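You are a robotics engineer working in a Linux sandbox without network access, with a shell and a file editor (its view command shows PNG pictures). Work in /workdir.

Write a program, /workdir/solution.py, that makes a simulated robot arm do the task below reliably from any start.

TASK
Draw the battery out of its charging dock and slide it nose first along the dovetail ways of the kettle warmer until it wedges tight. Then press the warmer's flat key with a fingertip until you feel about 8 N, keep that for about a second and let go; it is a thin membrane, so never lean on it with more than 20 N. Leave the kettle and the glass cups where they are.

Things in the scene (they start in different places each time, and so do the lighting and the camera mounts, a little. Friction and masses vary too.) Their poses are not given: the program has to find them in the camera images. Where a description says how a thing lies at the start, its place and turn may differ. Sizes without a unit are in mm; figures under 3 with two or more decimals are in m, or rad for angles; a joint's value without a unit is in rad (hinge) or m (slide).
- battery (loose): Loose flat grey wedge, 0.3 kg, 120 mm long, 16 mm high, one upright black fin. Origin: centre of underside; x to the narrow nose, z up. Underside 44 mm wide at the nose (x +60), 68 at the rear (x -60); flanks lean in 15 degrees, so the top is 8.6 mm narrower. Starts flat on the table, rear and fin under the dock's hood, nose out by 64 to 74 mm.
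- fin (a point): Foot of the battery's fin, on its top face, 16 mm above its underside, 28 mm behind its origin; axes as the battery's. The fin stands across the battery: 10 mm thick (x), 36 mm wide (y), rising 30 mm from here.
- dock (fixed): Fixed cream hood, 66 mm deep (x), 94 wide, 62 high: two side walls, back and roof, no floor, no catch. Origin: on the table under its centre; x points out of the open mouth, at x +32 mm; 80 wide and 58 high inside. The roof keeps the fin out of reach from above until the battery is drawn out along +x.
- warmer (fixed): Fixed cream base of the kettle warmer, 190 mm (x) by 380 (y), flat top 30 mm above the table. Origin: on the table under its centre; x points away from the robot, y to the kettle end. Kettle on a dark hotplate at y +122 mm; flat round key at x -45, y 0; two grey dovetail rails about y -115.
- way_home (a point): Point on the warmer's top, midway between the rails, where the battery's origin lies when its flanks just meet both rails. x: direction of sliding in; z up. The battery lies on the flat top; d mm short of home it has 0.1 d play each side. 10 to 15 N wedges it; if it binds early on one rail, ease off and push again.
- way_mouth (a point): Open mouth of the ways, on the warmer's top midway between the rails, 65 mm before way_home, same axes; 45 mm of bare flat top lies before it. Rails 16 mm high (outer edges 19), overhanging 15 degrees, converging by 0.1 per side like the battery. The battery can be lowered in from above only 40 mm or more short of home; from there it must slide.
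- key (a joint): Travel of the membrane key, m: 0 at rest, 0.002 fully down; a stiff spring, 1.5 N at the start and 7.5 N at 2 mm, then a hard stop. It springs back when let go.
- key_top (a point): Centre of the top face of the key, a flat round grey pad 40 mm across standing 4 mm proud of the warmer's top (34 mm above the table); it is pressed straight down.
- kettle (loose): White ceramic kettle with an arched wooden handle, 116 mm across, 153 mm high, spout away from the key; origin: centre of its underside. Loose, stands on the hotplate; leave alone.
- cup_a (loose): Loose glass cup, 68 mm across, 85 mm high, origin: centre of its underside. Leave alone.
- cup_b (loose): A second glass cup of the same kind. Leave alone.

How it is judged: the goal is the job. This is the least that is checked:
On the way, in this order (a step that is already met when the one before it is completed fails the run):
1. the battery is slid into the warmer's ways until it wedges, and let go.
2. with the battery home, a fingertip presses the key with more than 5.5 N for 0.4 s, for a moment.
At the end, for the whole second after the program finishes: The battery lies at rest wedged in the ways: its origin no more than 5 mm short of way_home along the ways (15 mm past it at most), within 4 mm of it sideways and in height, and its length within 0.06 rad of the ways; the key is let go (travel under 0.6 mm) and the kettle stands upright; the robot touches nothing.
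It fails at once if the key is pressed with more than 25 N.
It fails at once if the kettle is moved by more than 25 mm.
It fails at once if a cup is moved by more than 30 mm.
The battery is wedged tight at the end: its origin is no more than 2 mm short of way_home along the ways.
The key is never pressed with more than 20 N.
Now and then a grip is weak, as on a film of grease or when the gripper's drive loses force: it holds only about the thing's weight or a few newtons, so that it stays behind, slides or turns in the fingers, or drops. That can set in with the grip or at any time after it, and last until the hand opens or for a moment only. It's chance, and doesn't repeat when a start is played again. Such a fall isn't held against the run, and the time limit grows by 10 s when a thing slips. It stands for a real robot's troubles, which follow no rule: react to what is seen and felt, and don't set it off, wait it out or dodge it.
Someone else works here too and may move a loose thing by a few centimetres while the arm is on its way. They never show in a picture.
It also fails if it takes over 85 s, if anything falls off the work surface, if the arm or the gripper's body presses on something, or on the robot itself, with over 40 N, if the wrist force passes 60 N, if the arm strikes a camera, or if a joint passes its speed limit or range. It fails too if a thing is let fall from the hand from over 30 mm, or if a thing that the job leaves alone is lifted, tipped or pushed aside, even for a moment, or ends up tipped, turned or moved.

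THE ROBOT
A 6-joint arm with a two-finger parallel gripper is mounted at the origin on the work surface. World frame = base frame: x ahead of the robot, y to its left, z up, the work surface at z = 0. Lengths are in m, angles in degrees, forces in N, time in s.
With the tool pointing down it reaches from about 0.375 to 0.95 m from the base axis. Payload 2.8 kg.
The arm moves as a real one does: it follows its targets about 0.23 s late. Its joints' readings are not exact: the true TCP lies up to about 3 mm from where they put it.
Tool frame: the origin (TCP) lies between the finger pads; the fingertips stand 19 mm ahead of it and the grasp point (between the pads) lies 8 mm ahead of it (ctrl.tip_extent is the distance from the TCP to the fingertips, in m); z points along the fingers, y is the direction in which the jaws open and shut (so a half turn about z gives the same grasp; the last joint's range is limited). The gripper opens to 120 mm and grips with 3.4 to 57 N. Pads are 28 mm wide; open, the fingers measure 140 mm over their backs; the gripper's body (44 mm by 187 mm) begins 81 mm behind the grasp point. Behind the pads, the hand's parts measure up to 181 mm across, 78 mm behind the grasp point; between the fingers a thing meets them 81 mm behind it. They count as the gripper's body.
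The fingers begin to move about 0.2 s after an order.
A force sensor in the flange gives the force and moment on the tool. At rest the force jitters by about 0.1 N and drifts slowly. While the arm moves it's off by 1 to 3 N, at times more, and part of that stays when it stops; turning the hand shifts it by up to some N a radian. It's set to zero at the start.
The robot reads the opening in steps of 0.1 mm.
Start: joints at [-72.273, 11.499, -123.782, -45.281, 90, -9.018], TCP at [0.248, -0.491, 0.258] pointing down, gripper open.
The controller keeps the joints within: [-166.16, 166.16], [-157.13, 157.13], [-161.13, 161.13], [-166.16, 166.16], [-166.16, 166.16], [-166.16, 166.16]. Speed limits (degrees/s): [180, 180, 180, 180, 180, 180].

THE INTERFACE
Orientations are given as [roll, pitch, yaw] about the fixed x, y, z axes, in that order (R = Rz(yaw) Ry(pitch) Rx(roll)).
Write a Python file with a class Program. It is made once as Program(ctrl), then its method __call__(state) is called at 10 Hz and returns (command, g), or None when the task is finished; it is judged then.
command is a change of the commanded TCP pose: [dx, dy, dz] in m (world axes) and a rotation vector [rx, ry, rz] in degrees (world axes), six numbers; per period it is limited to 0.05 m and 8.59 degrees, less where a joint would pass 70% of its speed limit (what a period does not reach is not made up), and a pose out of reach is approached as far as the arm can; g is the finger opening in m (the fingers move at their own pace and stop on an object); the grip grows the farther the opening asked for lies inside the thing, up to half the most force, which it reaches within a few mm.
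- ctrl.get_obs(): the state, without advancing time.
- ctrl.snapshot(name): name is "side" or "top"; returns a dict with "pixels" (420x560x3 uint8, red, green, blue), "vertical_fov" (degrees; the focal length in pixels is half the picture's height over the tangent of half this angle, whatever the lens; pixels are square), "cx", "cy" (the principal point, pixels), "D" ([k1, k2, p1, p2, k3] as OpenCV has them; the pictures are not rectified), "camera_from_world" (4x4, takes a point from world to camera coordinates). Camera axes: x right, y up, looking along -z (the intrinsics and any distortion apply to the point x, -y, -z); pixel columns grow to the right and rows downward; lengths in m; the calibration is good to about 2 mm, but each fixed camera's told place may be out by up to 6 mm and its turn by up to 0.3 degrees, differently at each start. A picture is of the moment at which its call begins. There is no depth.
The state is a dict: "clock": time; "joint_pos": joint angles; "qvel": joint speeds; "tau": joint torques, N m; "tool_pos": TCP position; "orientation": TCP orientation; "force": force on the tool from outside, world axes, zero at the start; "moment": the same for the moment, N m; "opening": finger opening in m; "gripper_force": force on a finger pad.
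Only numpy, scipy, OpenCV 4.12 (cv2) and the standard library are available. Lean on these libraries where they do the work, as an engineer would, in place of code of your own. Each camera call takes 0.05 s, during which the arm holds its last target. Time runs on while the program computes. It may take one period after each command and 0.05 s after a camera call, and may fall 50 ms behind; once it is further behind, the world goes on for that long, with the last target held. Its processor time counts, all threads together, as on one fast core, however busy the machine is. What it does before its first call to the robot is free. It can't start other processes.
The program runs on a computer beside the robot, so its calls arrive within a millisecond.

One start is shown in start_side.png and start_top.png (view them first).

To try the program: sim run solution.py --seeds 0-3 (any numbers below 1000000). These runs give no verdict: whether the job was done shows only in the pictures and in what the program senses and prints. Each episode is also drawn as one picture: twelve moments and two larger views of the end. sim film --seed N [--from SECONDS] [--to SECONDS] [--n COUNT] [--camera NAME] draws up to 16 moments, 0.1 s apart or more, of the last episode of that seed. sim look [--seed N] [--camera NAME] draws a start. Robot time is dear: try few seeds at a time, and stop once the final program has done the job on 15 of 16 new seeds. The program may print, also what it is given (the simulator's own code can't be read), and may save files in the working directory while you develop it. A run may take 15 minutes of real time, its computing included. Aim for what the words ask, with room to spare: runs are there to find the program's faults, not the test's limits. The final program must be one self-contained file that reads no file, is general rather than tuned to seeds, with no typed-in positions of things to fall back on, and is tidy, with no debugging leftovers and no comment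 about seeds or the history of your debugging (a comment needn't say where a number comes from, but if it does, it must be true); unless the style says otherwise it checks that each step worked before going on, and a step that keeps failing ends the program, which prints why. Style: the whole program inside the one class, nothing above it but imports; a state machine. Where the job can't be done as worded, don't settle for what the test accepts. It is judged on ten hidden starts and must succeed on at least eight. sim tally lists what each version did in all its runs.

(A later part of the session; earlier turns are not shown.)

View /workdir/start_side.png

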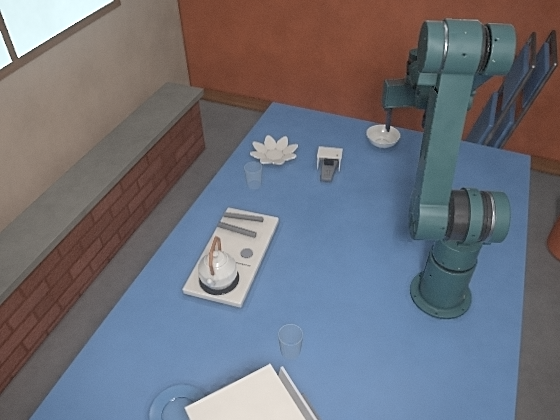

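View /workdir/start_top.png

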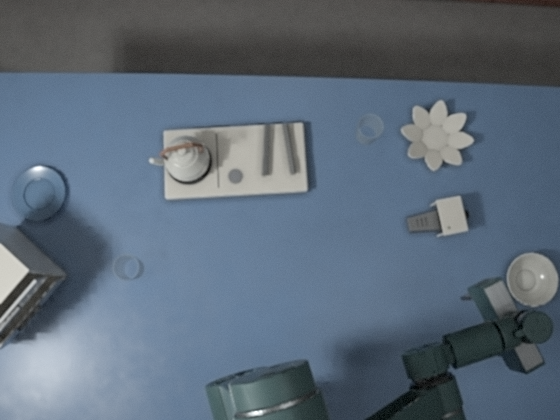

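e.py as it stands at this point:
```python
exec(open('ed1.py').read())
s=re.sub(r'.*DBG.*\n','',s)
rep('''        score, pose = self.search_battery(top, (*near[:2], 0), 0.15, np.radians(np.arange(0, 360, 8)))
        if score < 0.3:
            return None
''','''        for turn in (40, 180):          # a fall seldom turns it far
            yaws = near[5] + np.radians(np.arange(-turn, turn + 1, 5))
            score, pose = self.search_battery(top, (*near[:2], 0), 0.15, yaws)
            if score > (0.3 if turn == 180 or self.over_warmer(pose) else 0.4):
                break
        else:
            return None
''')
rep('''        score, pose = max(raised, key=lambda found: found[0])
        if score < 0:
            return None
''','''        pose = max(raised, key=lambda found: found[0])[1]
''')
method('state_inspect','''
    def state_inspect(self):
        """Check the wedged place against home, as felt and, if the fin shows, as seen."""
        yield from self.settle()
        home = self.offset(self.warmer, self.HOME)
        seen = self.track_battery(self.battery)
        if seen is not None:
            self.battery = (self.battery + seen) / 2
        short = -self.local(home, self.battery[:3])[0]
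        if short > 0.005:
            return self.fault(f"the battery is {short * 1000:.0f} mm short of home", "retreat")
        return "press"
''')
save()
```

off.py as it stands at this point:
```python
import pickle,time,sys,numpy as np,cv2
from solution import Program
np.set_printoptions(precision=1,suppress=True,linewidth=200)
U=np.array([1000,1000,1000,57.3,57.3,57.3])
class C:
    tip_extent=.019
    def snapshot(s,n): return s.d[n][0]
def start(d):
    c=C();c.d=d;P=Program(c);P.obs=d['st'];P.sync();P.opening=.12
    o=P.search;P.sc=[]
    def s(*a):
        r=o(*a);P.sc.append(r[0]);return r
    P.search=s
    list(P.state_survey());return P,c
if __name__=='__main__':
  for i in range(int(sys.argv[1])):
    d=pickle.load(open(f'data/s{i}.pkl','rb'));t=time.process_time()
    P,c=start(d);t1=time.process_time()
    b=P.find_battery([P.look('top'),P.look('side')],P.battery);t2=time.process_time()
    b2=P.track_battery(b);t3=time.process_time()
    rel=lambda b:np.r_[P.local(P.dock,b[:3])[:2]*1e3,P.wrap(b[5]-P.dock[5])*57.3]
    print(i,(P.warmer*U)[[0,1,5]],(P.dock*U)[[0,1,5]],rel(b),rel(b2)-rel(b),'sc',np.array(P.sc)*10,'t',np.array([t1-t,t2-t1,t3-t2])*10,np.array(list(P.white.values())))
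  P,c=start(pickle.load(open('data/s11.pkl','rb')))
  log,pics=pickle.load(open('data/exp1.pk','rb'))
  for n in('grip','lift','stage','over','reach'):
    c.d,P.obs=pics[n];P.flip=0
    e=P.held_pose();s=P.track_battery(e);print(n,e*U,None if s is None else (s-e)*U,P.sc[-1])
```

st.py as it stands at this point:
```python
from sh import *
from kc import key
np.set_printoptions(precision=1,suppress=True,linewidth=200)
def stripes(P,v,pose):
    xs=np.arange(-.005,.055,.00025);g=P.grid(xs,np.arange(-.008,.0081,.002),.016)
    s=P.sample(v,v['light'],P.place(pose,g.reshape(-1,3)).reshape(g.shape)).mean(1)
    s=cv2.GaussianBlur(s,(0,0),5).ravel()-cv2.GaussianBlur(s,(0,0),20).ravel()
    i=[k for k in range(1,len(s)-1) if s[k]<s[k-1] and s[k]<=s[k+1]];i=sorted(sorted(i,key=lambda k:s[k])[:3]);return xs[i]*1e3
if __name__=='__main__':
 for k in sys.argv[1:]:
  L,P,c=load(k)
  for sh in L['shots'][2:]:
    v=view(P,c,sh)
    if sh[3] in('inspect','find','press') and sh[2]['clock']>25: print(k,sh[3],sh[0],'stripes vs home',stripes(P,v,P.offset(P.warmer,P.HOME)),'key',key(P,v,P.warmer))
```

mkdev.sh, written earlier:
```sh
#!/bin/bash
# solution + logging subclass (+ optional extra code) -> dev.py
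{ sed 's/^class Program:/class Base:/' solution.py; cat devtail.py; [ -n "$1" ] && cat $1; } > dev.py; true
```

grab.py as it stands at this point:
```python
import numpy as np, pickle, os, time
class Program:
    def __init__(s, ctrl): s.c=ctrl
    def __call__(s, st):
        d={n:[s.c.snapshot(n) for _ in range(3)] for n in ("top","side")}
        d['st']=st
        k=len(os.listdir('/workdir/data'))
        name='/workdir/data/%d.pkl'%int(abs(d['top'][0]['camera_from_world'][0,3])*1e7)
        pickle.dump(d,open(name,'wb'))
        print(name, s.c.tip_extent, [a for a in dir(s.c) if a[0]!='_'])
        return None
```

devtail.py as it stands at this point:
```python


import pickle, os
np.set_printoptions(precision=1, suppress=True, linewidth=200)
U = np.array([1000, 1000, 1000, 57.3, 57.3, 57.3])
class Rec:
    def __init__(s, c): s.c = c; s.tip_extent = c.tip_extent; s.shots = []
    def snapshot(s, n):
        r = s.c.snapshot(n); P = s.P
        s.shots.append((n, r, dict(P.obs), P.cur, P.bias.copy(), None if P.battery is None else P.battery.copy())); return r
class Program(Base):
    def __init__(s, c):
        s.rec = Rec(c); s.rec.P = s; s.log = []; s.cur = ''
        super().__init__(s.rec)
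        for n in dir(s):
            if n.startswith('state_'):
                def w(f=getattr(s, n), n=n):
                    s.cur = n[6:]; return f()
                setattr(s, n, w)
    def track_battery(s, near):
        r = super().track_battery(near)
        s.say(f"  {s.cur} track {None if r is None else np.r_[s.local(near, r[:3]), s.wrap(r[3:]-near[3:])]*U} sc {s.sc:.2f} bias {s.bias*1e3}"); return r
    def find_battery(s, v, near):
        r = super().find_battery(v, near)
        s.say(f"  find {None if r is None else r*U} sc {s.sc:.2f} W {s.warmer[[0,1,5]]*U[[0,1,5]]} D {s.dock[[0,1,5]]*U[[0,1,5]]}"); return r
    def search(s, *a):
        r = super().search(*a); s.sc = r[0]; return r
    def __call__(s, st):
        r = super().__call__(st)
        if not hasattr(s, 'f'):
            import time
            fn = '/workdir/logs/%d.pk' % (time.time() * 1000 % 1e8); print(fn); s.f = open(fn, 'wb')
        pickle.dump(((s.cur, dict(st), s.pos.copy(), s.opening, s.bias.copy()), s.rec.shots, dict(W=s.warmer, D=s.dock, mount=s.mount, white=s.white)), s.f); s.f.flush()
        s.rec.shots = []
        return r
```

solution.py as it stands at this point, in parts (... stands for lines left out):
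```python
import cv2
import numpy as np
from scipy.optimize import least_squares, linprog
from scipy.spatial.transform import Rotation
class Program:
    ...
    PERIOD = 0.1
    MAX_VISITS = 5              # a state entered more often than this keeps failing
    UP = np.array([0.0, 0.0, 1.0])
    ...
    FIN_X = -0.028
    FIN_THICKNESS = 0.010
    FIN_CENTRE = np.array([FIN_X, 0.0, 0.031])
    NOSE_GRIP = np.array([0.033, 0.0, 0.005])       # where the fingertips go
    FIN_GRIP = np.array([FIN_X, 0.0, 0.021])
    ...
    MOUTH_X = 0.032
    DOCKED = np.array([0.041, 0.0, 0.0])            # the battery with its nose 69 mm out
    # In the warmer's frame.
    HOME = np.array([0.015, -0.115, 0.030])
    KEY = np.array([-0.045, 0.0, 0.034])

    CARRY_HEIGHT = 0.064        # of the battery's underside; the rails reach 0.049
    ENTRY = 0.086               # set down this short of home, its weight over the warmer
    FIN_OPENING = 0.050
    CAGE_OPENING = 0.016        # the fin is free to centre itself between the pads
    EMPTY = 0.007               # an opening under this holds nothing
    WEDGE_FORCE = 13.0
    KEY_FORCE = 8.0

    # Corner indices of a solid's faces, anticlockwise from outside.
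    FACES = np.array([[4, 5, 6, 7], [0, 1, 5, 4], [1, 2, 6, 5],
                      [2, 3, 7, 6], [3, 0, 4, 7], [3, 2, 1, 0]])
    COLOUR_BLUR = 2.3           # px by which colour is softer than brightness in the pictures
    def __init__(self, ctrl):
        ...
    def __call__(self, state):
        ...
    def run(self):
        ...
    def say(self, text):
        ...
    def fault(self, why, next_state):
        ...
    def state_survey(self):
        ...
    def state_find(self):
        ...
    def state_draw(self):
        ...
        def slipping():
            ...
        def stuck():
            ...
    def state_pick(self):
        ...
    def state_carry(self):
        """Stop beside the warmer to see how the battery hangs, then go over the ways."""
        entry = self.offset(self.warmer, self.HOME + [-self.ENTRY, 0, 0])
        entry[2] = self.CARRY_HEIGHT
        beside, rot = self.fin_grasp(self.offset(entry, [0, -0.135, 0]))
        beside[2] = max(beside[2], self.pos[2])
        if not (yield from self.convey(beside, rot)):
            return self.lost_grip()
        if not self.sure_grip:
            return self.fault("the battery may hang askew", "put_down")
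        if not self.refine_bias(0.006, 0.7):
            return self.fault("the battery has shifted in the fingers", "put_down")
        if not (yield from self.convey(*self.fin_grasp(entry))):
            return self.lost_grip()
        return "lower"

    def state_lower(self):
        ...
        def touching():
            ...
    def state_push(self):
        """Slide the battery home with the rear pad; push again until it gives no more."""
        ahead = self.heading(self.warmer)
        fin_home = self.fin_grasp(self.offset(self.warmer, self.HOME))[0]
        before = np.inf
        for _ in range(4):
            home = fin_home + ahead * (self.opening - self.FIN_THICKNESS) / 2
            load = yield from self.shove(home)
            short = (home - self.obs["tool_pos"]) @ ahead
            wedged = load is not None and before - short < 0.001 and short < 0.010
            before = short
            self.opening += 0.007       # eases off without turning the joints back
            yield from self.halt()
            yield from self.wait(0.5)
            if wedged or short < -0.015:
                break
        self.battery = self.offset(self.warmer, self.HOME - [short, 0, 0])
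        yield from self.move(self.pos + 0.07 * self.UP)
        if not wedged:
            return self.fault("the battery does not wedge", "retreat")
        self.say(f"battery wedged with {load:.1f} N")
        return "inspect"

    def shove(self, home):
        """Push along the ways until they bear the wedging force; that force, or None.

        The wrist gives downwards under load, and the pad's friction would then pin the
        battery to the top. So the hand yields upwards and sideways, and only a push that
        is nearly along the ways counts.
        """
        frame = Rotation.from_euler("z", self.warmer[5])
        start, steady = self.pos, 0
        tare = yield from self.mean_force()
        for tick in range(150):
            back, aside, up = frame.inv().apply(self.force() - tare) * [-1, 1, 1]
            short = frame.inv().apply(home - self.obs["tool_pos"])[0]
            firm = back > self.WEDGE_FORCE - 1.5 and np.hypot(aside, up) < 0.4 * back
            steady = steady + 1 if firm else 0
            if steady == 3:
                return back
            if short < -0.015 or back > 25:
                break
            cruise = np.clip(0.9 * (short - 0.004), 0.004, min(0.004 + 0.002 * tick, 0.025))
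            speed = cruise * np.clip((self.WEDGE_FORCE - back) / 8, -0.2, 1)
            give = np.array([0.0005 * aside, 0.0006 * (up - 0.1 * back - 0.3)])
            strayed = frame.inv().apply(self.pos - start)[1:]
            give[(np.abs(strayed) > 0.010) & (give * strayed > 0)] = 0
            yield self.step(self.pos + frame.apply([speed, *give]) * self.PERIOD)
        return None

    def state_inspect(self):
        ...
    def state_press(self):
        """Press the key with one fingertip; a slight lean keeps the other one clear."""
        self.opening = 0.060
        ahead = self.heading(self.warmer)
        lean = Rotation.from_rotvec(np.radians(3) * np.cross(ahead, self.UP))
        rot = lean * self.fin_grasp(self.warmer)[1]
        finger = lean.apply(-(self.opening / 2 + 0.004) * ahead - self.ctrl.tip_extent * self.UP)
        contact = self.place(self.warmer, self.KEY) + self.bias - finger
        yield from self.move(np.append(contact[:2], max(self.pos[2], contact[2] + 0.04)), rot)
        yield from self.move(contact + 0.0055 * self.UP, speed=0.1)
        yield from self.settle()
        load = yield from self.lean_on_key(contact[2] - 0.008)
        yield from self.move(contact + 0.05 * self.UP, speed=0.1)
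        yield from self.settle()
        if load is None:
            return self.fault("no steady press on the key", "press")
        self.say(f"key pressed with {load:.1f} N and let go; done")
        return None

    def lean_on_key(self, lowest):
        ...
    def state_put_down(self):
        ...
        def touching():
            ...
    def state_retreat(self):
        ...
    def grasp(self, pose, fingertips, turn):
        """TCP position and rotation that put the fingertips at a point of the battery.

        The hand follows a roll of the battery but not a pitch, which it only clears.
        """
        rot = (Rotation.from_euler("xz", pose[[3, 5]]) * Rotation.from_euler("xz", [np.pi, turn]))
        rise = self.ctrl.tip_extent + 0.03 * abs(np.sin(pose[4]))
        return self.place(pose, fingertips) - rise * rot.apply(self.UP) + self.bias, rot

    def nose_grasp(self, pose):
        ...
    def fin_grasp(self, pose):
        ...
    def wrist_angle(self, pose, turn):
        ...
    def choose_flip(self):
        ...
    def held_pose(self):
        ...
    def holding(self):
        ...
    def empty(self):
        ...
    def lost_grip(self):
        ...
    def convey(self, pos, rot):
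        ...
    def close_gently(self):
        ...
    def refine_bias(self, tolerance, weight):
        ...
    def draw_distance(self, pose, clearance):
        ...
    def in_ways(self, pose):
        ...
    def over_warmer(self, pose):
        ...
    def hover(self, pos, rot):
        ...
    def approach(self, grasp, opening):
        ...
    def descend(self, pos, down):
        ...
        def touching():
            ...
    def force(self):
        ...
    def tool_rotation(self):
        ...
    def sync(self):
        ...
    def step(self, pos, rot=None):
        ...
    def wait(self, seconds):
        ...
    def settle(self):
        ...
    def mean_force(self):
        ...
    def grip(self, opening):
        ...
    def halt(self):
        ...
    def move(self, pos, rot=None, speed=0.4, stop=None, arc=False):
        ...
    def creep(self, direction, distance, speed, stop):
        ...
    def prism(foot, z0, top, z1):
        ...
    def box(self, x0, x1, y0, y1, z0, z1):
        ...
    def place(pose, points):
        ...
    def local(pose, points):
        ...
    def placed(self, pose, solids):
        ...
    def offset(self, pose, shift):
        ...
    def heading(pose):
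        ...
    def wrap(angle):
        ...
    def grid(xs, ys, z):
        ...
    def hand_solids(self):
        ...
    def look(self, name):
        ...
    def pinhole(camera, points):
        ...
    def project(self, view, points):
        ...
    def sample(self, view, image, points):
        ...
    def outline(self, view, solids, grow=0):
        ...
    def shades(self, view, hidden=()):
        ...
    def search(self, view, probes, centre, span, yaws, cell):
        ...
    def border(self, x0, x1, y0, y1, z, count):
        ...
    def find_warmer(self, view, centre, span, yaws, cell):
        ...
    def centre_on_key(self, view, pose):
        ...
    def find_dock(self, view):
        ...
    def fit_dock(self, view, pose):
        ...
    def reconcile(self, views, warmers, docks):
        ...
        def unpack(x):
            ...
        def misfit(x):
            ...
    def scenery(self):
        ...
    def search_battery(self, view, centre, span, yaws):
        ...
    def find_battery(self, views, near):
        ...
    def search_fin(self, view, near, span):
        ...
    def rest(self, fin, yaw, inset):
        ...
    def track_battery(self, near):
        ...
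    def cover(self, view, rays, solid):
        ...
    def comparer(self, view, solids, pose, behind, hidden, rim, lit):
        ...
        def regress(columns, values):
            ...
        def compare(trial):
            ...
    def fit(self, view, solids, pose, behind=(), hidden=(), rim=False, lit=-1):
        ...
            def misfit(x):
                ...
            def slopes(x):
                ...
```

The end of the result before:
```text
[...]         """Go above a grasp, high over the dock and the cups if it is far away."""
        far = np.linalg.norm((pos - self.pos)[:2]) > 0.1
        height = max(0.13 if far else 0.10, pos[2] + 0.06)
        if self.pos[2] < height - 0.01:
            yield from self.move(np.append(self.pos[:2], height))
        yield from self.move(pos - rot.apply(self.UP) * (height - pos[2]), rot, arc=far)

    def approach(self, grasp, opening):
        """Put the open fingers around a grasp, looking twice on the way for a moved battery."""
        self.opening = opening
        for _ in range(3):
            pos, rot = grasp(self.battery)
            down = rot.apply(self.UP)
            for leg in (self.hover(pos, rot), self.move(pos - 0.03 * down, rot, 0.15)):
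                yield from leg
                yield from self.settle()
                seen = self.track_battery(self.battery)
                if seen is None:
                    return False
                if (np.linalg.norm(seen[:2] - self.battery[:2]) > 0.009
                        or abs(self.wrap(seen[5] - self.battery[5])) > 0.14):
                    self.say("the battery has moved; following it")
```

```bash
cd /workdir; cat > e.py <<'E'
exec(open('ed1.py').read())
rep('''        ahead = self.heading(self.warmer)
        fin_home = self.fin_grasp(self.offset(self.warmer, self.HOME))[0]
        before = np.inf
        for _ in range(4):
            home = fin_home + ahead * (self.opening - self.FIN_THICKNESS) / 2
            load = yield from self.shove(home)
            short = (home - self.obs["tool_pos"]) @ ahead
''','''        before = np.inf
        for _ in range(4):
            load = yield from self.shove()
            short = self.shortfall()
''')
rep("self.opening += 0.007       # eases off without turning the joints back",'''self.opening = self.obs["opening"] + 0.007      # eases off, the joints at rest''')
rep('''    def shove(self, home):''','''    def shortfall(self):
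        """How far short of home a battery lies whose fin is against the rear pad."""
        home = self.fin_grasp(self.offset(self.warmer, self.HOME))[0]
        slack = (self.obs["opening"] - self.FIN_THICKNESS) / 2
        return (home - self.obs["tool_pos"]) @ self.heading(self.warmer) + slack

    def shove(self):''')
rep('''frame.inv().apply(home - self.obs["tool_pos"])[0]''','self.shortfall()')
rep('''            if short < -0.015 or back > 25:''','''            forced_open = self.obs["opening"] > self.opening + 0.004
            if short < -0.015 or back > 25 or forced_open:''')
rep('''rot = (Rotation.from_euler("xz", pose[[3, 5]]) * Rotation.from_euler("xz", [np.pi, turn]))''','''rot = Rotation.from_euler("xz", pose[[3, 5]]) * Rotation.from_euler("xz", [np.pi, turn])''')
save()
E
python3 e.py; mkdir -p data2; sed -i "s#/workdir/data/#/workdir/data2/#; s/range(3)/range(1)/" grab.py; sim run grab.py --seeds 100-123 | grep -c ran; i=12; for f in data2/*; do mv $f data/s$i.pkl; i=$((i+1)); done; export OMP_NUM_THREADS=1 OPENBLAS_NUM_THREADS=1; python3 off.py 36 | sed -n 13,36p | sed 's/ t \[.*//'; python3 - <<'E'
import pickle,numpy as np,cv2
ims=[pickle.load(open(f'/workdir/data/s{i}.pkl','rb'))['top'][0]['pixels'][90:340,70:490,::-1] for i in range(12,36)]
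cv2.imwrite('/workdir/pics/m.png',np.vstack([np.hstack(ims[k*4:k*4+4]) for k in range(6)]))
E
```

View /workdir/pics/m.png

```text
24
12 [670.9 145.4  -6.6] [ 563.8 -284.   110.8] [45.4 -0.6  0.2] [-3.7  1.1 -1.3] sc [ 8.4  7.1 10.   5.7  5. ]
13 [672.1 162.4  -8. ] [ 506.3 -326.8   87.4] [40.8  1.2 -0.7] [-1.9  0.1  2. ] sc [ 8.   6.8 10.   5.2  4.8]
14 [676.3 193.6   2.4] [ 496.3 -404.9  115.7] [41.1 -0.4  0.1] [-6.7  0.6 -5.4] sc [8.1 7.5 9.7 5.1 4.4]
15 [594.  100.7  -6.8] [ 464.  -397.5   83. ] [46.  -1.4 -0.6] [-4.9  0.8 -0.2] sc [8.2 7.2 9.2 5.4 4.8]
16 [538.  153.8  -3.4] [ 537.6 -273.9   85.2] [39.8  2.6 -0.2] [-4.1 -0.9  2. ] sc [8.7 7.6 9.8 5.1 4.5]
17 [595.1  71.1  -1.1] [ 440.1 -301.5   96.5] [49.4 -1.  -2. ] [-5.  -1.8  0.3] sc [7.7 7.  9.9 5.7 4.9]
18 [603.8 120.4   0.2] [ 533.1 -439.8   78.1] [40.1  0.9 -0.5] [-5.7 -1.   2.9] sc [8.1 7.1 9.4 5.2 4.3]
19 [645.1 140.3   9.8] [ 477.  -286.4   95.5] [48.1  2.  -0.9] [-3.  -0.3 -0.3] sc [7.  7.5 9.4 5.7 5. ]
20 [661.6 123.6  -0.2] [ 517.3 -396.1  105.8] [40.  -0.2 -0.2] [-4.7 -0.5 -0.6] sc [8.1 7.4 9.7 4.9 4.5]
21 [523.6  65.4   7.3] [ 380.3 -348.5   67.5] [43.4 -0.3  0.5] [-2.3 -0.7  1. ] sc [8.3 7.4 9.9 5.6 4.7]
22 [640.8  98.7   2.2] [ 622.7 -340.2  100.8] [43.8 -2.2 -0.7] [-6.1  1.2 -1.7] sc [9.  7.4 9.8 5.4 4.9]
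23 [647.   40.2   8.2] [ 516.3 -443.4   79.6] [42.5  2.  -2.1] [-4.3 -1.4  1.7] sc [9.  7.  9.8 5.4 4.7]
24 [677.6  62.2  -4.5] [ 459.3 -508.9   64.6] [46.7  0.2  1.7] [-2.1 -1.4  2.6] sc [ 8.4  6.6 10.   5.6  4.7]
25 [702.6 155.1  -7.2] [ 589.5 -310.5   78. ] [48.1 -2.3 -0.7] [-2.   2.9  0.6] sc [7.5 7.1 9.8 5.6 5.1]
26 [498.5 213.6 -11.2] [ 349.1 -324.3   86.9] [49.   2.2  0.4] [-5.4  0.8 -0.5] sc [ 8.1  7.7 10.   5.8  5.5]
27 [673.1  -3.2   3.4] [ 373.6 -443.2   87.8] [39.9  0.5  1.6] [-6.9 -0.4 -1.3] sc [8.6 7.  9.8 5.1 4.6]
28 [636.  162.9   1.6] [ 345.7 -348.6   79. ] [48.7  1.6  0.3] [-5.3 -1.9  1.6] sc [8.3 7.6 9.5 5.8 5.1]
29 [617.    3.5   3.6] [ 458.2 -499.3   61.7] [42.8  0.1 -1.4] [-4.3 -4.5  4. ] sc [8.6 6.7 9.8 5.4 4.1]
30 [609.4 226.3  -3.3] [ 441.4 -467.7   71.2] [42.2 -1.4 -1.3] [-2.1  0.2  2.7] sc [7.5 7.8 9.2 5.3 4.7]
31 [515.8 136.2   4.5] [ 461.9 -513.1   61.1] [45.7 -1.8  0.7] [-4.2 -0.5  3.3] sc [8.5 7.2 9.5 5.6 4.7]
32 [623.  141.5  -8.4] [ 455.9 -415.9   94. ] [46.4  1.8  0.4] [-6.6  0.2 -0.6] sc [8.4 7.1 9.9 5.6 4.7]
33 [572.6 225.  -10.3] [ 388.  -407.9   76.1] [44.5  1.7 -0. ] [-3.2 -0.8  1.7] sc [7.3 7.9 9.7 5.5 4.8]
34 [542.7 143.9   5.4] [ 355.2 -411.5   71.1] [37.8 -0.4  2.2] [-6.3 -2.1  2.8] sc [8.2 7.3 9.2 5.3 4.3]
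35 [518.8 253.5  -3.9] [ 454.5 -420.3   84.4] [46.2 -0.6  0.6] [-4.5  0.3  0.2] sc [7.2 7.7 9.1 5.6 4.8]
```

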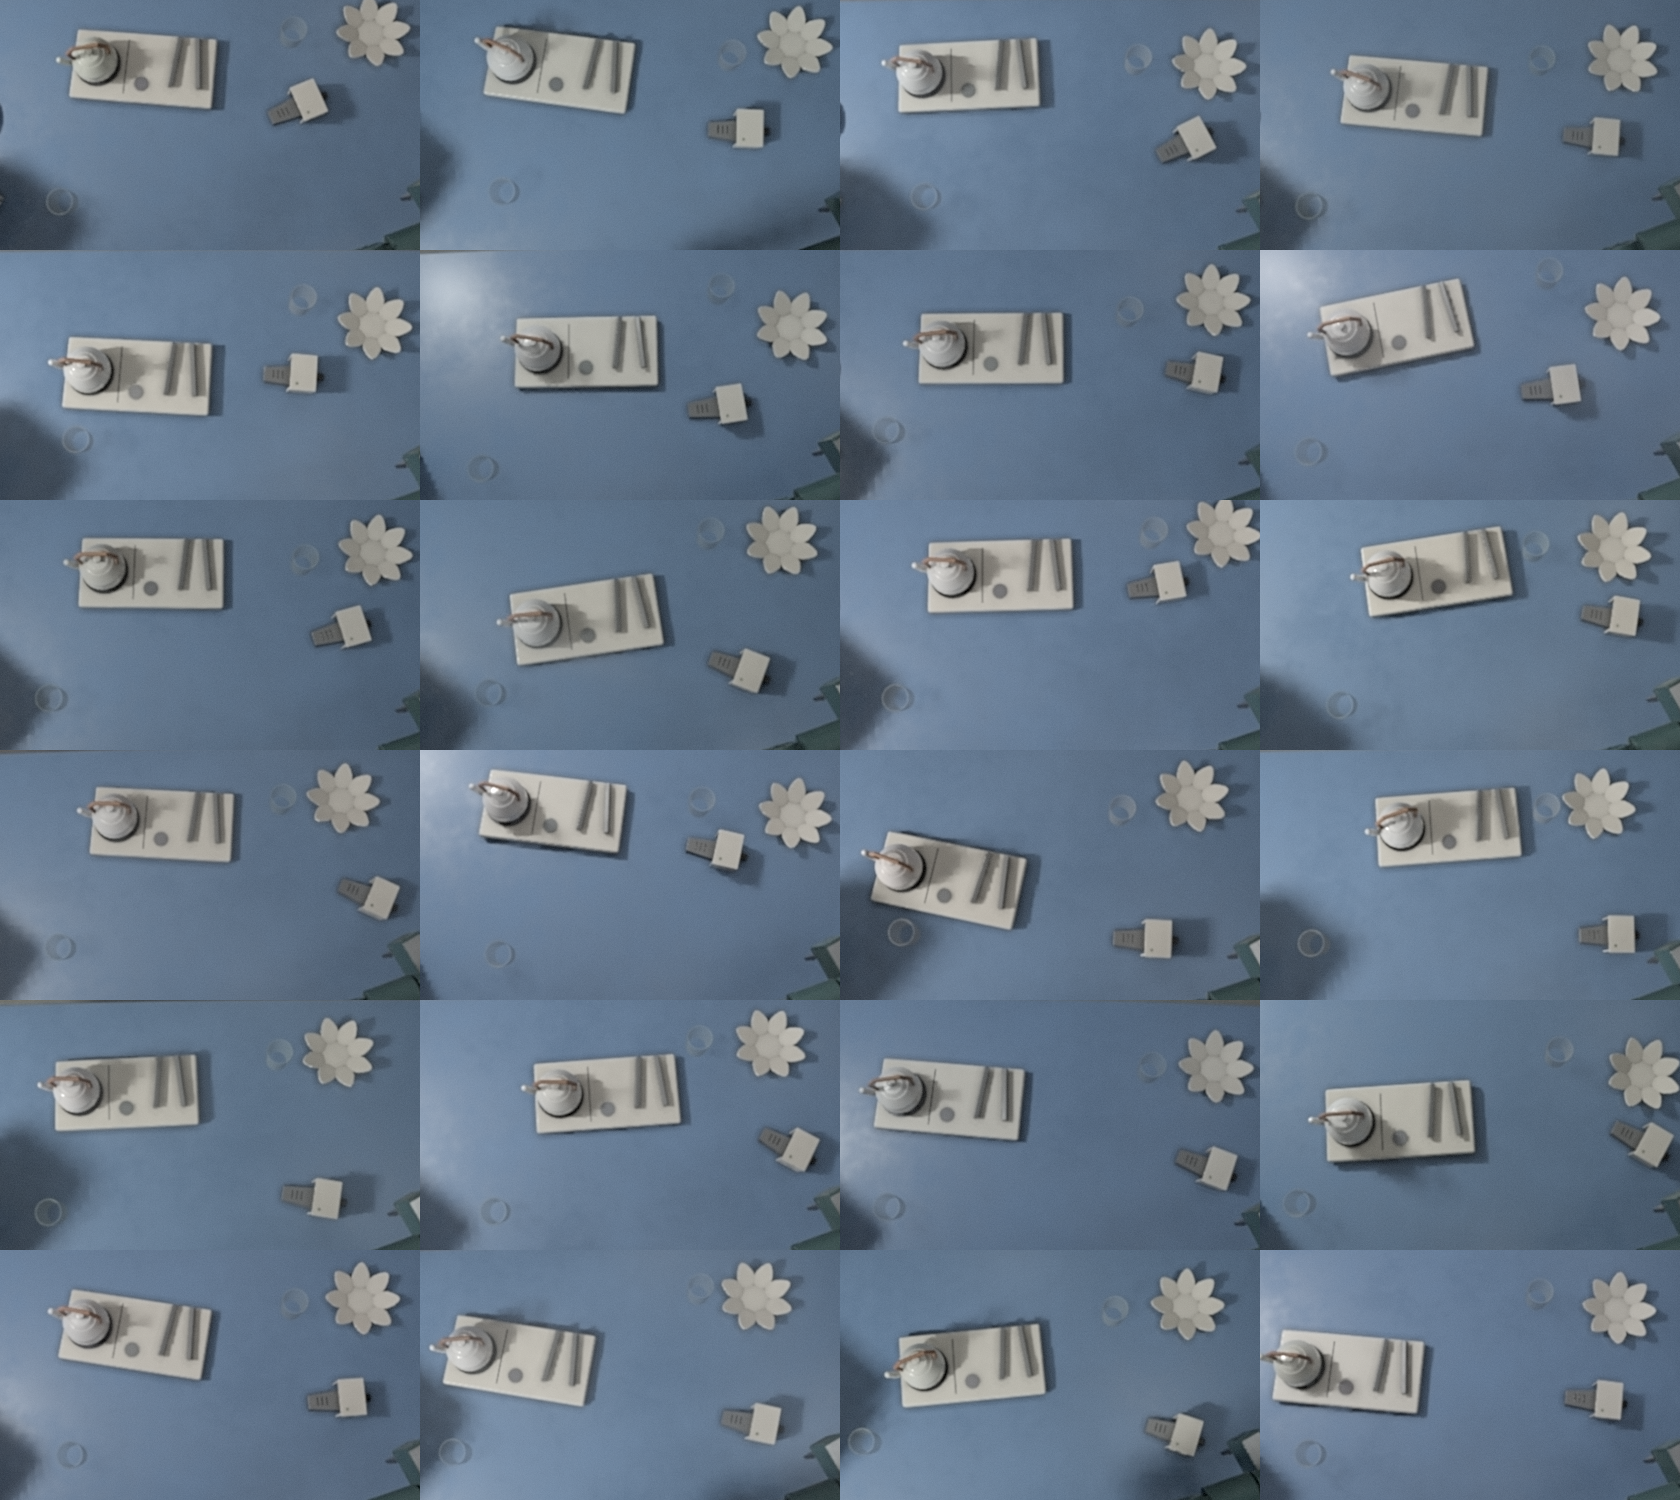

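```bash
cd /workdir; cat > e.py <<'E'
exec(open('ed1.py').read())
rep('''        beside, rot = self.fin_grasp(self.offset(entry, [0, -0.135, 0]))
        beside[2] = max(beside[2], self.pos[2])
''','''        # Off the warmer's near corner, on the robot's side of whatever stands next to it.
        for back in np.linspace(0.10, 0, 11):
            beside, rot = self.fin_grasp(self.offset(entry, [-back, -0.135, 0]))
            if np.hypot(*beside[:2]) > self.NEAREST:
                break
        beside[2] = max(beside[2], self.pos[2])
''')
rep("    FIN_OPENING =","    NEAREST = 0.39              # to the base axis, with room to spare in the arm's reach\n    FIN_OPENING =")
rep("Stop beside the warmer to see","Stop short of the warmer to see")
save()
E
python3 e.py; cat > cup.py <<'E'
from off import *
for i in range(36):
    P,c=start(pickle.load(open(f'data/s{i}.pkl','rb')));v=P.look('top');b=P.find_battery([v,P.look('side')],P.battery)
    t=np.clip(v['tint'],0,.5);t[v['tint']>.5]=-.5;a=np.radians(np.arange(0,360,20));ring=lambda r,z:np.c_[r*np.cos(a),r*np.sin(a),a*0+z]
    s,cp=P.search(v,[(t,ring(.024,.04),1),(-np.abs(v['tint']),ring(.052,.04),1)],(.72,-.25,0),(.09,.13),[0],.002)
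    d=lambda pts:np.linalg.norm(np.array(pts)[:,:2]-cp[:2],axis=1).min()*1e3-34
    pull=P.draw_distance(b,.021)*P.heading(P.dock);fing=[]
    for k in np.linspace(0,1,8):
        w=.055 if k==0 else .047 if k==1 else .034
        fing+=list(P.place(b,[[x,s_*w,0] for x in(.019,.047) for s_ in(-1,1)])+k*pull)
    b2=b.copy();b2[:3]+=pull
    entry=P.offset(P.warmer,P.HOME+[-P.ENTRY,0,0])
    for back in np.linspace(.1,0,11):
        st=P.offset(entry,[-back,-.135,0])
        if np.hypot(*P.place(st,P.FIN_GRIP)[:2])>.39:break
    sw=[]
    for p,q in((b2,st),(st,entry)):
      for k in np.linspace(0,1,20):
        f=(1-k)*P.place(p,P.FIN_GRIP)+k*P.place(q,P.FIN_GRIP);y=p[5]+k*P.wrap(q[5]-p[5])
        sw+=list(P.place(np.r_[f,0,0,y],P.body+[.028,0,0]))
    W=P.local(P.warmer,P.place(b2,P.body[:4]));gap=np.max(np.abs(W[:,:2])-[.095,.19],axis=1).min()*1e3
    D=P.local(P.dock,P.place(st,P.body[:4]));gd=np.max(np.abs(D[:,:2])-[.034,.047],axis=1).min()*1e3
    print(i,'%.2f'%s,cp[:2]*1e3,'fingers %.0f carry %.0f nose-warmer %.0f stage-dock %.0f r %.0f %.0f'%(d(fing),d(sw),gap,gd,np.hypot(*P.place(b2,P.NOSE_GRIP)[:2])*1e3,np.hypot(*P.place(entry,P.FIN_GRIP)[:2])*1e3))
E
OMP_NUM_THREADS=1 python3 cup.py
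```

```text
0 0.21 [ 724. -254.] fingers 44 carry 67 nose-warmer 180 stage-dock 202 r 641 512
1 0.00 [ 690. -254.] fingers 91 carry 112 nose-warmer 187 stage-dock 243 r 551 430
2 0.07 [ 744. -224.] fingers 73 carry 99 nose-warmer 99 stage-dock 151 r 625 502
3 0.16 [ 734. -268.] fingers 209 carry 226 nose-warmer 151 stage-dock 203 r 473 436
4 0.10 [ 710. -236.] fingers 151 carry 159 nose-warmer 248 stage-dock 309 r 570 526
5 0.11 [ 732. -260.] fingers 139 carry 158 nose-warmer 239 stage-dock 217 r 565 498
6 0.16 [ 722. -228.] fingers 209 carry 227 nose-warmer 255 stage-dock 240 r 492 472
7 0.17 [ 710. -262.] fingers 61 carry 65 nose-warmer 320 stage-dock 312 r 672 417
8 0.20 [ 734. -300.] fingers 208 carry 211 nose-warmer 225 stage-dock 192 r 552 491
9 0.12 [ 686. -262.] fingers 71 carry 38 nose-warmer 327 stage-dock 242 r 700 475
10 0.07 [ 666. -254.] fingers 117 carry 119 nose-warmer 161 stage-dock 160 r 582 473
11 0.17 [ 760. -286.] fingers 269 carry 286 nose-warmer 87 stage-dock 142 r 435 398
12 0.13 [ 750. -258.] fingers 132 carry 142 nose-warmer 85 stage-dock 139 r 533 561
13 0.12 [ 696. -288.] fingers 100 carry 122 nose-warmer 143 stage-dock 201 r 543 562
14 0.17 [ 706. -262.] fingers 163 carry 175 nose-warmer 232 stage-dock 221 r 512 587
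15 0.01 [ 668. -238.] fingers 102 carry 124 nose-warmer 146 stage-dock 192 r 545 482
16 0.19 [ 732. -280.] fingers 116 carry 135 nose-warmer 63 stage-dock 119 r 562 435
17 -0.00 [ 746. -292.] fingers 231 carry 235 nose-warmer 51 stage-dock 64 r 453 496
18 0.11 [ 694. -244.] fingers 62 carry 74 nose-warmer 196 stage-dock 203 r 636 505
19 0.03 [ 768. -260.] fingers 214 carry 184 nose-warmer 109 stage-dock 74 r 483 567
20 0.10 [ 690. -276.] fingers 110 carry 132 nose-warmer 158 stage-dock 196 r 542 562
21 0.05 [ 738. -262.] fingers 223 carry 240 nose-warmer 41 stage-dock 42 r 486 444
22 0.15 [ 752. -302.] fingers 57 carry 72 nose-warmer 73 stage-dock 141 r 629 547
23 0.05 [ 700. -220.] fingers 98 carry 64 nose-warmer 97 stage-dock 122 r 619 572
24 0.06 [ 728. -264.] fingers 163 carry 129 nose-warmer 226 stage-dock 228 r 643 572
25 0.09 [ 718. -244.] fingers 20 carry 52 nose-warmer 111 stage-dock 146 r 645 592
26 0.21 [ 680. -238.] fingers 239 carry 253 nose-warmer 192 stage-dock 243 r 397 398
27 0.16 [ 708. -264.] fingers 250 carry 65 nose-warmer 190 stage-dock 112 r 480 594
28 0.17 [ 726. -244.] fingers 275 carry 200 nose-warmer 152 stage-dock 196 r 424 542
29 0.05 [ 750. -244.] fingers 188 carry 140 nose-warmer 143 stage-dock 121 r 645 538
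30 0.10 [ 698. -298.] fingers 128 carry 142 nose-warmer 339 stage-dock 342 r 591 517
31 0.11 [ 700. -274.] fingers 135 carry 121 nose-warmer 297 stage-dock 223 r 659 426
32 0.06 [ 698. -272.] fingers 167 carry 191 nose-warmer 212 stage-dock 269 r 520 510
33 0.15 [ 748. -256.] fingers 244 carry 251 nose-warmer 292 stage-dock 331 r 498 473
34 0.18 [ 680. -236.] fingers 198 carry 187 nose-warmer 177 stage-dock 202 r 485 455
35 0.12 [ 732. -244.] fingers 182 carry 199 nose-warmer 313 stage-dock 355 r 543 437
```

```bash
cd /workdir; python3 - <<'E'
s=open('devtail.py').read()
s=s.replace("    def search(s","""    def shove(s):
        r = yield from super().shove()
        s.say(f"  shove {r} short {s.shortfall()*1e3:.2f} off {s.local(np.r_[s.fin_grasp(s.offset(s.warmer, s.HOME))[0], s.warmer[3:]], s.obs['tool_pos'])*1e3}"); return r
    def search(s""")
open('devtail.py','w').write(s)
E
./mkdev.sh; time sim run dev.py --seeds 200-207 > o1; grep -v "draw track\|drawn\|  find\|printed" o1; python3 st.py $(grep -o 'logs/[0-9]*' o1 | cut -d/ -f2) | grep inspect
```

```text
seed 200: ran (53.13 s, 0.42 s of it while the program computed)
  peaks (forces smoothed over 0.04 s; joint_speed as a share of its limit): {'wrist_N': 18.44, 'joint_speed': 0.44}
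    /workdir/logs/20196859.pk
    [ 14.3 s]   pick track [-2.1 -1.   0.   0.   0.   1.2] sc 0.86 bias [-0. -0.  0.]
    [ 15.3 s]   pick track [-3.1 -0.9  0.   0.   0.   0.5] sc 0.68 bias [-0. -0.  0.]
    [ 18.5 s]   pick track [-1.1 -1.5 -0.   0.1  0.   0.4] sc 0.61 bias [-0. -0.  0.]
    [ 21.9 s]   carry track [-1.5 -5.1  0.  -0.  -0.   2.2] sc 0.65 bias [-1.6  0.9  0. ]
    [ 27.2 s] battery set down in the ways
    [ 36.9 s]   shove 14.636536087741467 short -2.24 off [ 5.3 -0.4  3. ]
    [ 41.4 s]   shove 14.30474562541929 short -2.23 off [ 8.9 -0.1  3.7]
    [ 42.6 s] battery wedged with 14.3 N
    [ 43.3 s]   inspect track [-3.  -0.4  0.   0.   0.   0. ] sc 0.57 bias [-0.1  4.3  0. ]
    [ 51.8 s] key pressed with 8.2 N and let go; done
seed 201: ran (53.63 s, 0.43 s of it while the program computed)
  peaks (forces smoothed over 0.04 s; joint_speed as a share of its limit): {'wrist_N': 18.14, 'joint_speed': 0.5}
    /workdir/logs/20197061.pk
    [ 14.2 s]   pick track [-0.8  0.   0.   0.   0.  -0.7] sc 0.74 bias [-2.6  0.2  0. ]
    [ 15.1 s]   pick track [-2.  -0.2  0.   0.   0.  -0.9] sc 0.65 bias [-2.6  0.2  0. ]
    [ 18.3 s]   pick track [ 3.  -0.2 -0.   0.1  0.  -0.8] sc 0.59 bias [-2.6  0.2  0. ]
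    [ 21.3 s]   carry track [-0.1 -2.7  0.  -0.  -0.   2.4] sc 0.68 bias [-3.  -2.8  0. ]
    [ 26.6 s] battery set down in the ways
    [ 36.8 s]   shove 12.844791630424513 short -0.85 off [ 3.9  0.3 -0.7]
    [ 42.2 s]   shove 13.70037607104046 short -0.86 off [ 7.5  0.5 -2.7]
    [ 43.4 s] battery wedged with 13.7 N
    [ 44.1 s]   inspect track [0. 1. 0. 0. 0. 0.] sc 0.63 bias [-3.  -0.9  0. ]
    [ 52.3 s] key pressed with 7.8 N and let go; done
seed 202: ran (51.55 s, 0.45 s of it while the program computed)
  peaks (forces smoothed over 0.04 s; joint_speed as a share of its limit): {'wrist_N': 18.97, 'joint_speed': 0.53}
    /workdir/logs/20196973.pk
    [ 13.9 s]   pick track [-0.3  0.2  0.   0.   0.   0.4] sc 0.87 bias [-1.1 -0.4  0. ]
    [ 14.8 s]   pick track [-0.4  0.2  0.   0.   0.   0.8] sc 0.68 bias [-1.1 -0.4  0. ]
    [ 18.0 s]   pick track [-1.9  0.6 -0.  -0.  -0.   0.8] sc 0.64 bias [-1.1 -0.4  0. ]
    [ 21.6 s]   carry track [ 1.8 -1.4  0.  -0.  -0.1  1.8] sc 0.67 bias [-1.2  1.6  0. ]
    [ 26.9 s] battery set down in the ways
    [ 35.5 s]   shove 14.516536877584828 short 0.93 off [ 2.1 -2.2  1.8]
    [ 40.0 s]   shove 14.470113264384777 short 0.93 off [ 5.7 -1.5  1.7]
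    [ 41.2 s] battery wedged with 14.5 N
    [ 41.9 s]   inspect track [ 0.9 -1.1  0.   0.   0.   0. ] sc 0.65 bias [-2.5  2.5  0. ]
    [ 50.2 s] key pressed with 8.3 N and let go; done
seed 203: ran (51.64 s, 0.34 s of it while the program computed)
  peaks (forces smoothed over 0.04 s; joint_speed as a share of its limit): {'wrist_N': 18.16, 'joint_speed': 0.43}
    /workdir/logs/20197213.pk
    [ 14.2 s]   pick track [-1.9 -0.1  0.   0.   0.  -1.3] sc 0.80 bias [ 1.7 -0.1  0. ]
    [ 15.1 s]   pick track [-2.6 -0.2  0.   0.   0.  -1.4] sc 0.72 bias [ 1.7 -0.1  0. ]
    [ 18.2 s]   pick track [ 2.8  1.2 -0.   0.1  0.1  0. ] sc 0.59 bias [ 1.7 -0.1  0. ]
    [ 21.2 s]   carry track [ 0.1 -2.6 -0.   0.   0.   0.9] sc 0.64 bias [ 2.7 -3.   0. ]
    [ 26.3 s] battery set down in the ways
    [ 36.1 s]   shove 13.440453808439427 short 0.48 off [2.6 0.5 1.2]
    [ 40.2 s]   shove 14.01848421401649 short 0.46 off [6.2 0.1 1.5]
    [ 41.4 s] battery wedged with 14.0 N
    [ 42.1 s]   inspect track [-1.1  0.9  0.   0.   0.   0. ] sc 0.62 bias [ 2.8 -1.1  0. ]
    [ 50.3 s] key pressed with 8.5 N and let go; done
seed 204: ran (60.62 s, 0.17 s of it while the program computed)
  peaks (forces smoothed over 0.04 s; joint_speed as a share of its limit): {'wrist_N': 20.4, 'joint_speed': 0.5}
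    /workdir/logs/20259869.pk
    [ 10.0 s] the battery slipped or stuck on its way out -> draw
    [ 11.0 s] the battery has moved; following it
    [ 23.1 s]   pick track [ 0.4  0.   0.   0.   0.  -0.6] sc 0.88 bias [-3.3 -0.1  0. ]
    [ 24.0 s]   pick track [-1.3 -0.1  0.   0.   0.  -0.1] sc 0.71 bias [-3.3 -0.1  0. ]
    [ 27.2 s]   pick track [-5.2 -0.2  0.   0.1  0.   0.1] sc 0.63 bias [-3.3 -0.1  0. ]
    [ 30.5 s]   carry track [-1.1 -4.5  0.   0.   0.   1.5] sc 0.64 bias [-3.6  5.2  0. ]
    [ 35.7 s] battery set down in the ways
    [ 45.0 s]   shove 14.115823172034208 short -1.62 off [ 4.7 -0.8  3.8]
    [ 49.0 s]   shove 14.513487176717675 short -1.61 off [ 8.3 -0.7  5.1]
    [ 50.2 s] battery wedged with 14.5 N
    [ 51.1 s]   inspect track [-3.1  0.7  0.   0.   0.   0. ] sc 0.63 bias [-2.5  8.2  0. ]
    [ 59.3 s] key pressed with 8.2 N and let go; done
seed 205: ran (54.47 s, 0.17 s of it while the program computed)
  peaks (forces smoothed over 0.04 s; joint_speed as a share of its limit): {'wrist_N': 18.4, 'joint_speed': 0.42}
    /workdir/logs/20263334.pk
    [ 14.3 s]   pick track [-1.2  0.2  0.   0.   0.   0.3] sc 0.88 bias [-2.8 -1.3  0. ]
    [ 15.3 s]   pick track [-1.3  0.4  0.   0.   0.   0.1] sc 0.68 bias [-2.8 -1.3  0. ]
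    [ 18.4 s]   pick track [ 0.7  0.8  0.   0.  -0.1  0.9] sc 0.65 bias [-2.8 -1.3  0. ]
    [ 22.2 s]   carry track [ 1.5  1.1  0.  -0.  -0.1  2.5] sc 0.56 bias [-1.7 -1.6  0. ]
    [ 27.4 s] battery set down in the ways
    [ 38.0 s]   shove 12.41940629678335 short -1.58 off [ 4.6 -0.  -0.4]
    [ 42.7 s]   shove 13.914881347105116 short -1.63 off [8.2 0.4 0.1]
    [ 43.9 s] battery wedged with 13.9 N
    [ 44.6 s]   inspect track [-1.2  1.9  0.   0.   0.   0. ] sc 0.56 bias [-2.9 -2.2  0. ]
    [ 53.2 s] key pressed with 8.1 N and let go; done
seed 206: ran (51.76 s, 0.26 s of it while the program computed)
  peaks (forces smoothed over 0.04 s; joint_speed as a share of its limit): {'wrist_N': 17.19, 'joint_speed': 0.5}
    /workdir/logs/20266963.pk
    [ 13.9 s]   pick track [-0.4 -0.1  0.   0.   0.  -0.4] sc 0.76 bias [ 1.3 -0.1  0. ]
    [ 14.9 s]   pick track [-1.6 -0.3  0.   0.   0.  -0.2] sc 0.66 bias [ 1.3 -0.1  0. ]
    [ 18.0 s]   pick track [-2.  -1.1  0.   0.   0.  -0.5] sc 0.61 bias [ 1.3 -0.1  0. ]
    [ 21.4 s]   carry track [-0.2 -3.2 -0.   0.  -0.   2.8] sc 0.66 bias [0.3 2.  0. ]
    [ 26.6 s] battery set down in the ways
    [ 35.2 s]   shove 14.4747152633471 short -0.44 off [3.5 0.1 3.9]
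    [ 40.2 s]   shove 13.204365018055706 short -0.47 off [7.1 0.3 2.4]
    [ 41.4 s] battery wedged with 13.2 N
    [ 42.4 s]   inspect track [-1.1  0.9  0.   0.   0.   0. ] sc 0.66 bias [0.6 4.2 0. ]
    [ 50.5 s] key pressed with 7.5 N and let go; done
seed 207: ran (80.55 s, 0.4 s of it while the program computed)
  peaks (forces smoothed over 0.04 s; joint_speed as a share of its limit): {'wrist_N': 10.57, 'joint_speed': 0.42}
    /workdir/logs/20268316.pk
    [ 14.3 s]   pick track [-0.6  0.3  0.   0.   0.   0.2] sc 0.82 bias [0.3 0.2 0. ]
    [ 15.3 s]   pick track [-2.8  0.4  0.   0.   0.   0.5] sc 0.66 bias [0.3 0.2 0. ]
    [ 18.4 s]   pick track [-2.5  1.9 -0.   0.  -0.1  0.5] sc 0.58 bias [0.3 0.2 0. ]
    [ 22.0 s]   carry track [-0.7  6.8 -0.  -0.  -0.1  9.2] sc 0.37 bias [0.6 3.3 0. ]
    [ 22.0 s] the battery has shifted in the fingers -> put_down
    [ 29.1 s]   pick track [1.5 1.4 0.  0.  0.  1.7] sc 0.86 bias [0.6 3.3 0. ]
    [ 30.2 s]   pick track [1.5 0.1 0.  0.  0.  3.5] sc 0.86 bias [0.6 3.3 0. ]
    [ 33.2 s]   pick track [ 3.2 -2.   0.  -0.   0.   7.2] sc 0.60 bias [0.6 3.3 0. ]
    [ 34.6 s]   carry track [-3.4  8.  -0.  -0.  -0.   6.9] sc 0.44 bias [-2.7  5.1  0. ]
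    [ 34.6 s] the battery has shifted in the fingers -> put_down
    [ 41.9 s]   pick track [-1.2  2.4  0.   0.   0.   1.3] sc 0.85 bias [-2.7  5.1  0. ]
    [ 42.9 s]   pick track [-0.9  0.9  0.   0.   0.   3.3] sc 0.85 bias [-2.7  5.1  0. ]
    [ 46.0 s]   pick track [ 0.4 -0.5  0.   0.  -0.   6.4] sc 0.63 bias [-2.7  5.1  0. ]
    [ 47.4 s]   carry track [-3.7  7.8 -0.   0.  -0.   7.6] sc 0.40 bias [-3.1  5.5  0. ]
    [ 47.4 s] the battery has shifted in the fingers -> put_down
    [ 54.5 s]   pick track [-1.8  2.6  0.   0.   0.   1.3] sc 0.85 bias [-3.1  5.5  0. ]
    [ 55.6 s]   pick track [-1.5  0.8  0.   0.   0.   3.8] sc 0.85 bias [-3.1  5.5  0. ]
    [ 58.8 s]   pick track [-0.2 -0.3  0.  -0.   0.   6.2] sc 0.63 bias [-3.1  5.5  0. ]
    [ 60.1 s]   carry track [-3.3  7.8 -0.   0.  -0.   8.3] sc 0.39 bias [-2.9  5.8  0. ]
    [ 60.1 s] the battery has shifted in the fingers -> put_down
    [ 67.2 s]   pick track [-1.4  2.4  0.   0.   0.   1.1] sc 0.85 bias [-2.9  5.8  0. ]
    [ 68.3 s]   pick track [-1.3  0.6  0.   0.   0.   4.1] sc 0.84 bias [-2.9  5.8  0. ]
    [ 71.3 s]   pick track [ 0.1 -0.6 -0.   0.  -0.   6.5] sc 0.63 bias [-2.9  5.8  0. ]
    [ 72.7 s]   carry track [-3.5  8.  -0.   0.  -0.   8. ] sc 0.40 bias [-3.   6.4  0. ]
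    [ 72.7 s] the battery has shifted in the fingers -> put_down
    [ 79.2 s] giving up: 'pick' keeps failing; last trouble: the battery has shifted in the fingers
8 run
20196859 inspect side stripes vs home [12.5 25.  37.5] key [ 0.8  0.2 20.6]
20197061 inspect side stripes vs home [12.5 25.  37.5] key [ 0.3  0.  20.7]
20196973 inspect side stripes vs home [12.5 24.5 36.8] key [ 0.  -0.3 20.5]
20197213 inspect side stripes vs home [11.3 23.5 36.3] key [ 0.3 -0.8 20. ]
20259869 inspect side stripes vs home [11.8 24.3 36.8] key [-0.2 -0.  20.4]
20263334 inspect side stripes vs home [13.  25.5 38. ] key [ 0.7 -0.4 20.2]
20266963 inspect side stripes vs home [12.3 24.5 36.8] key [ 0.2 -0.2 20.2]

real	4m8.294s
user	0m0.059s
sys	0m0.029s
```

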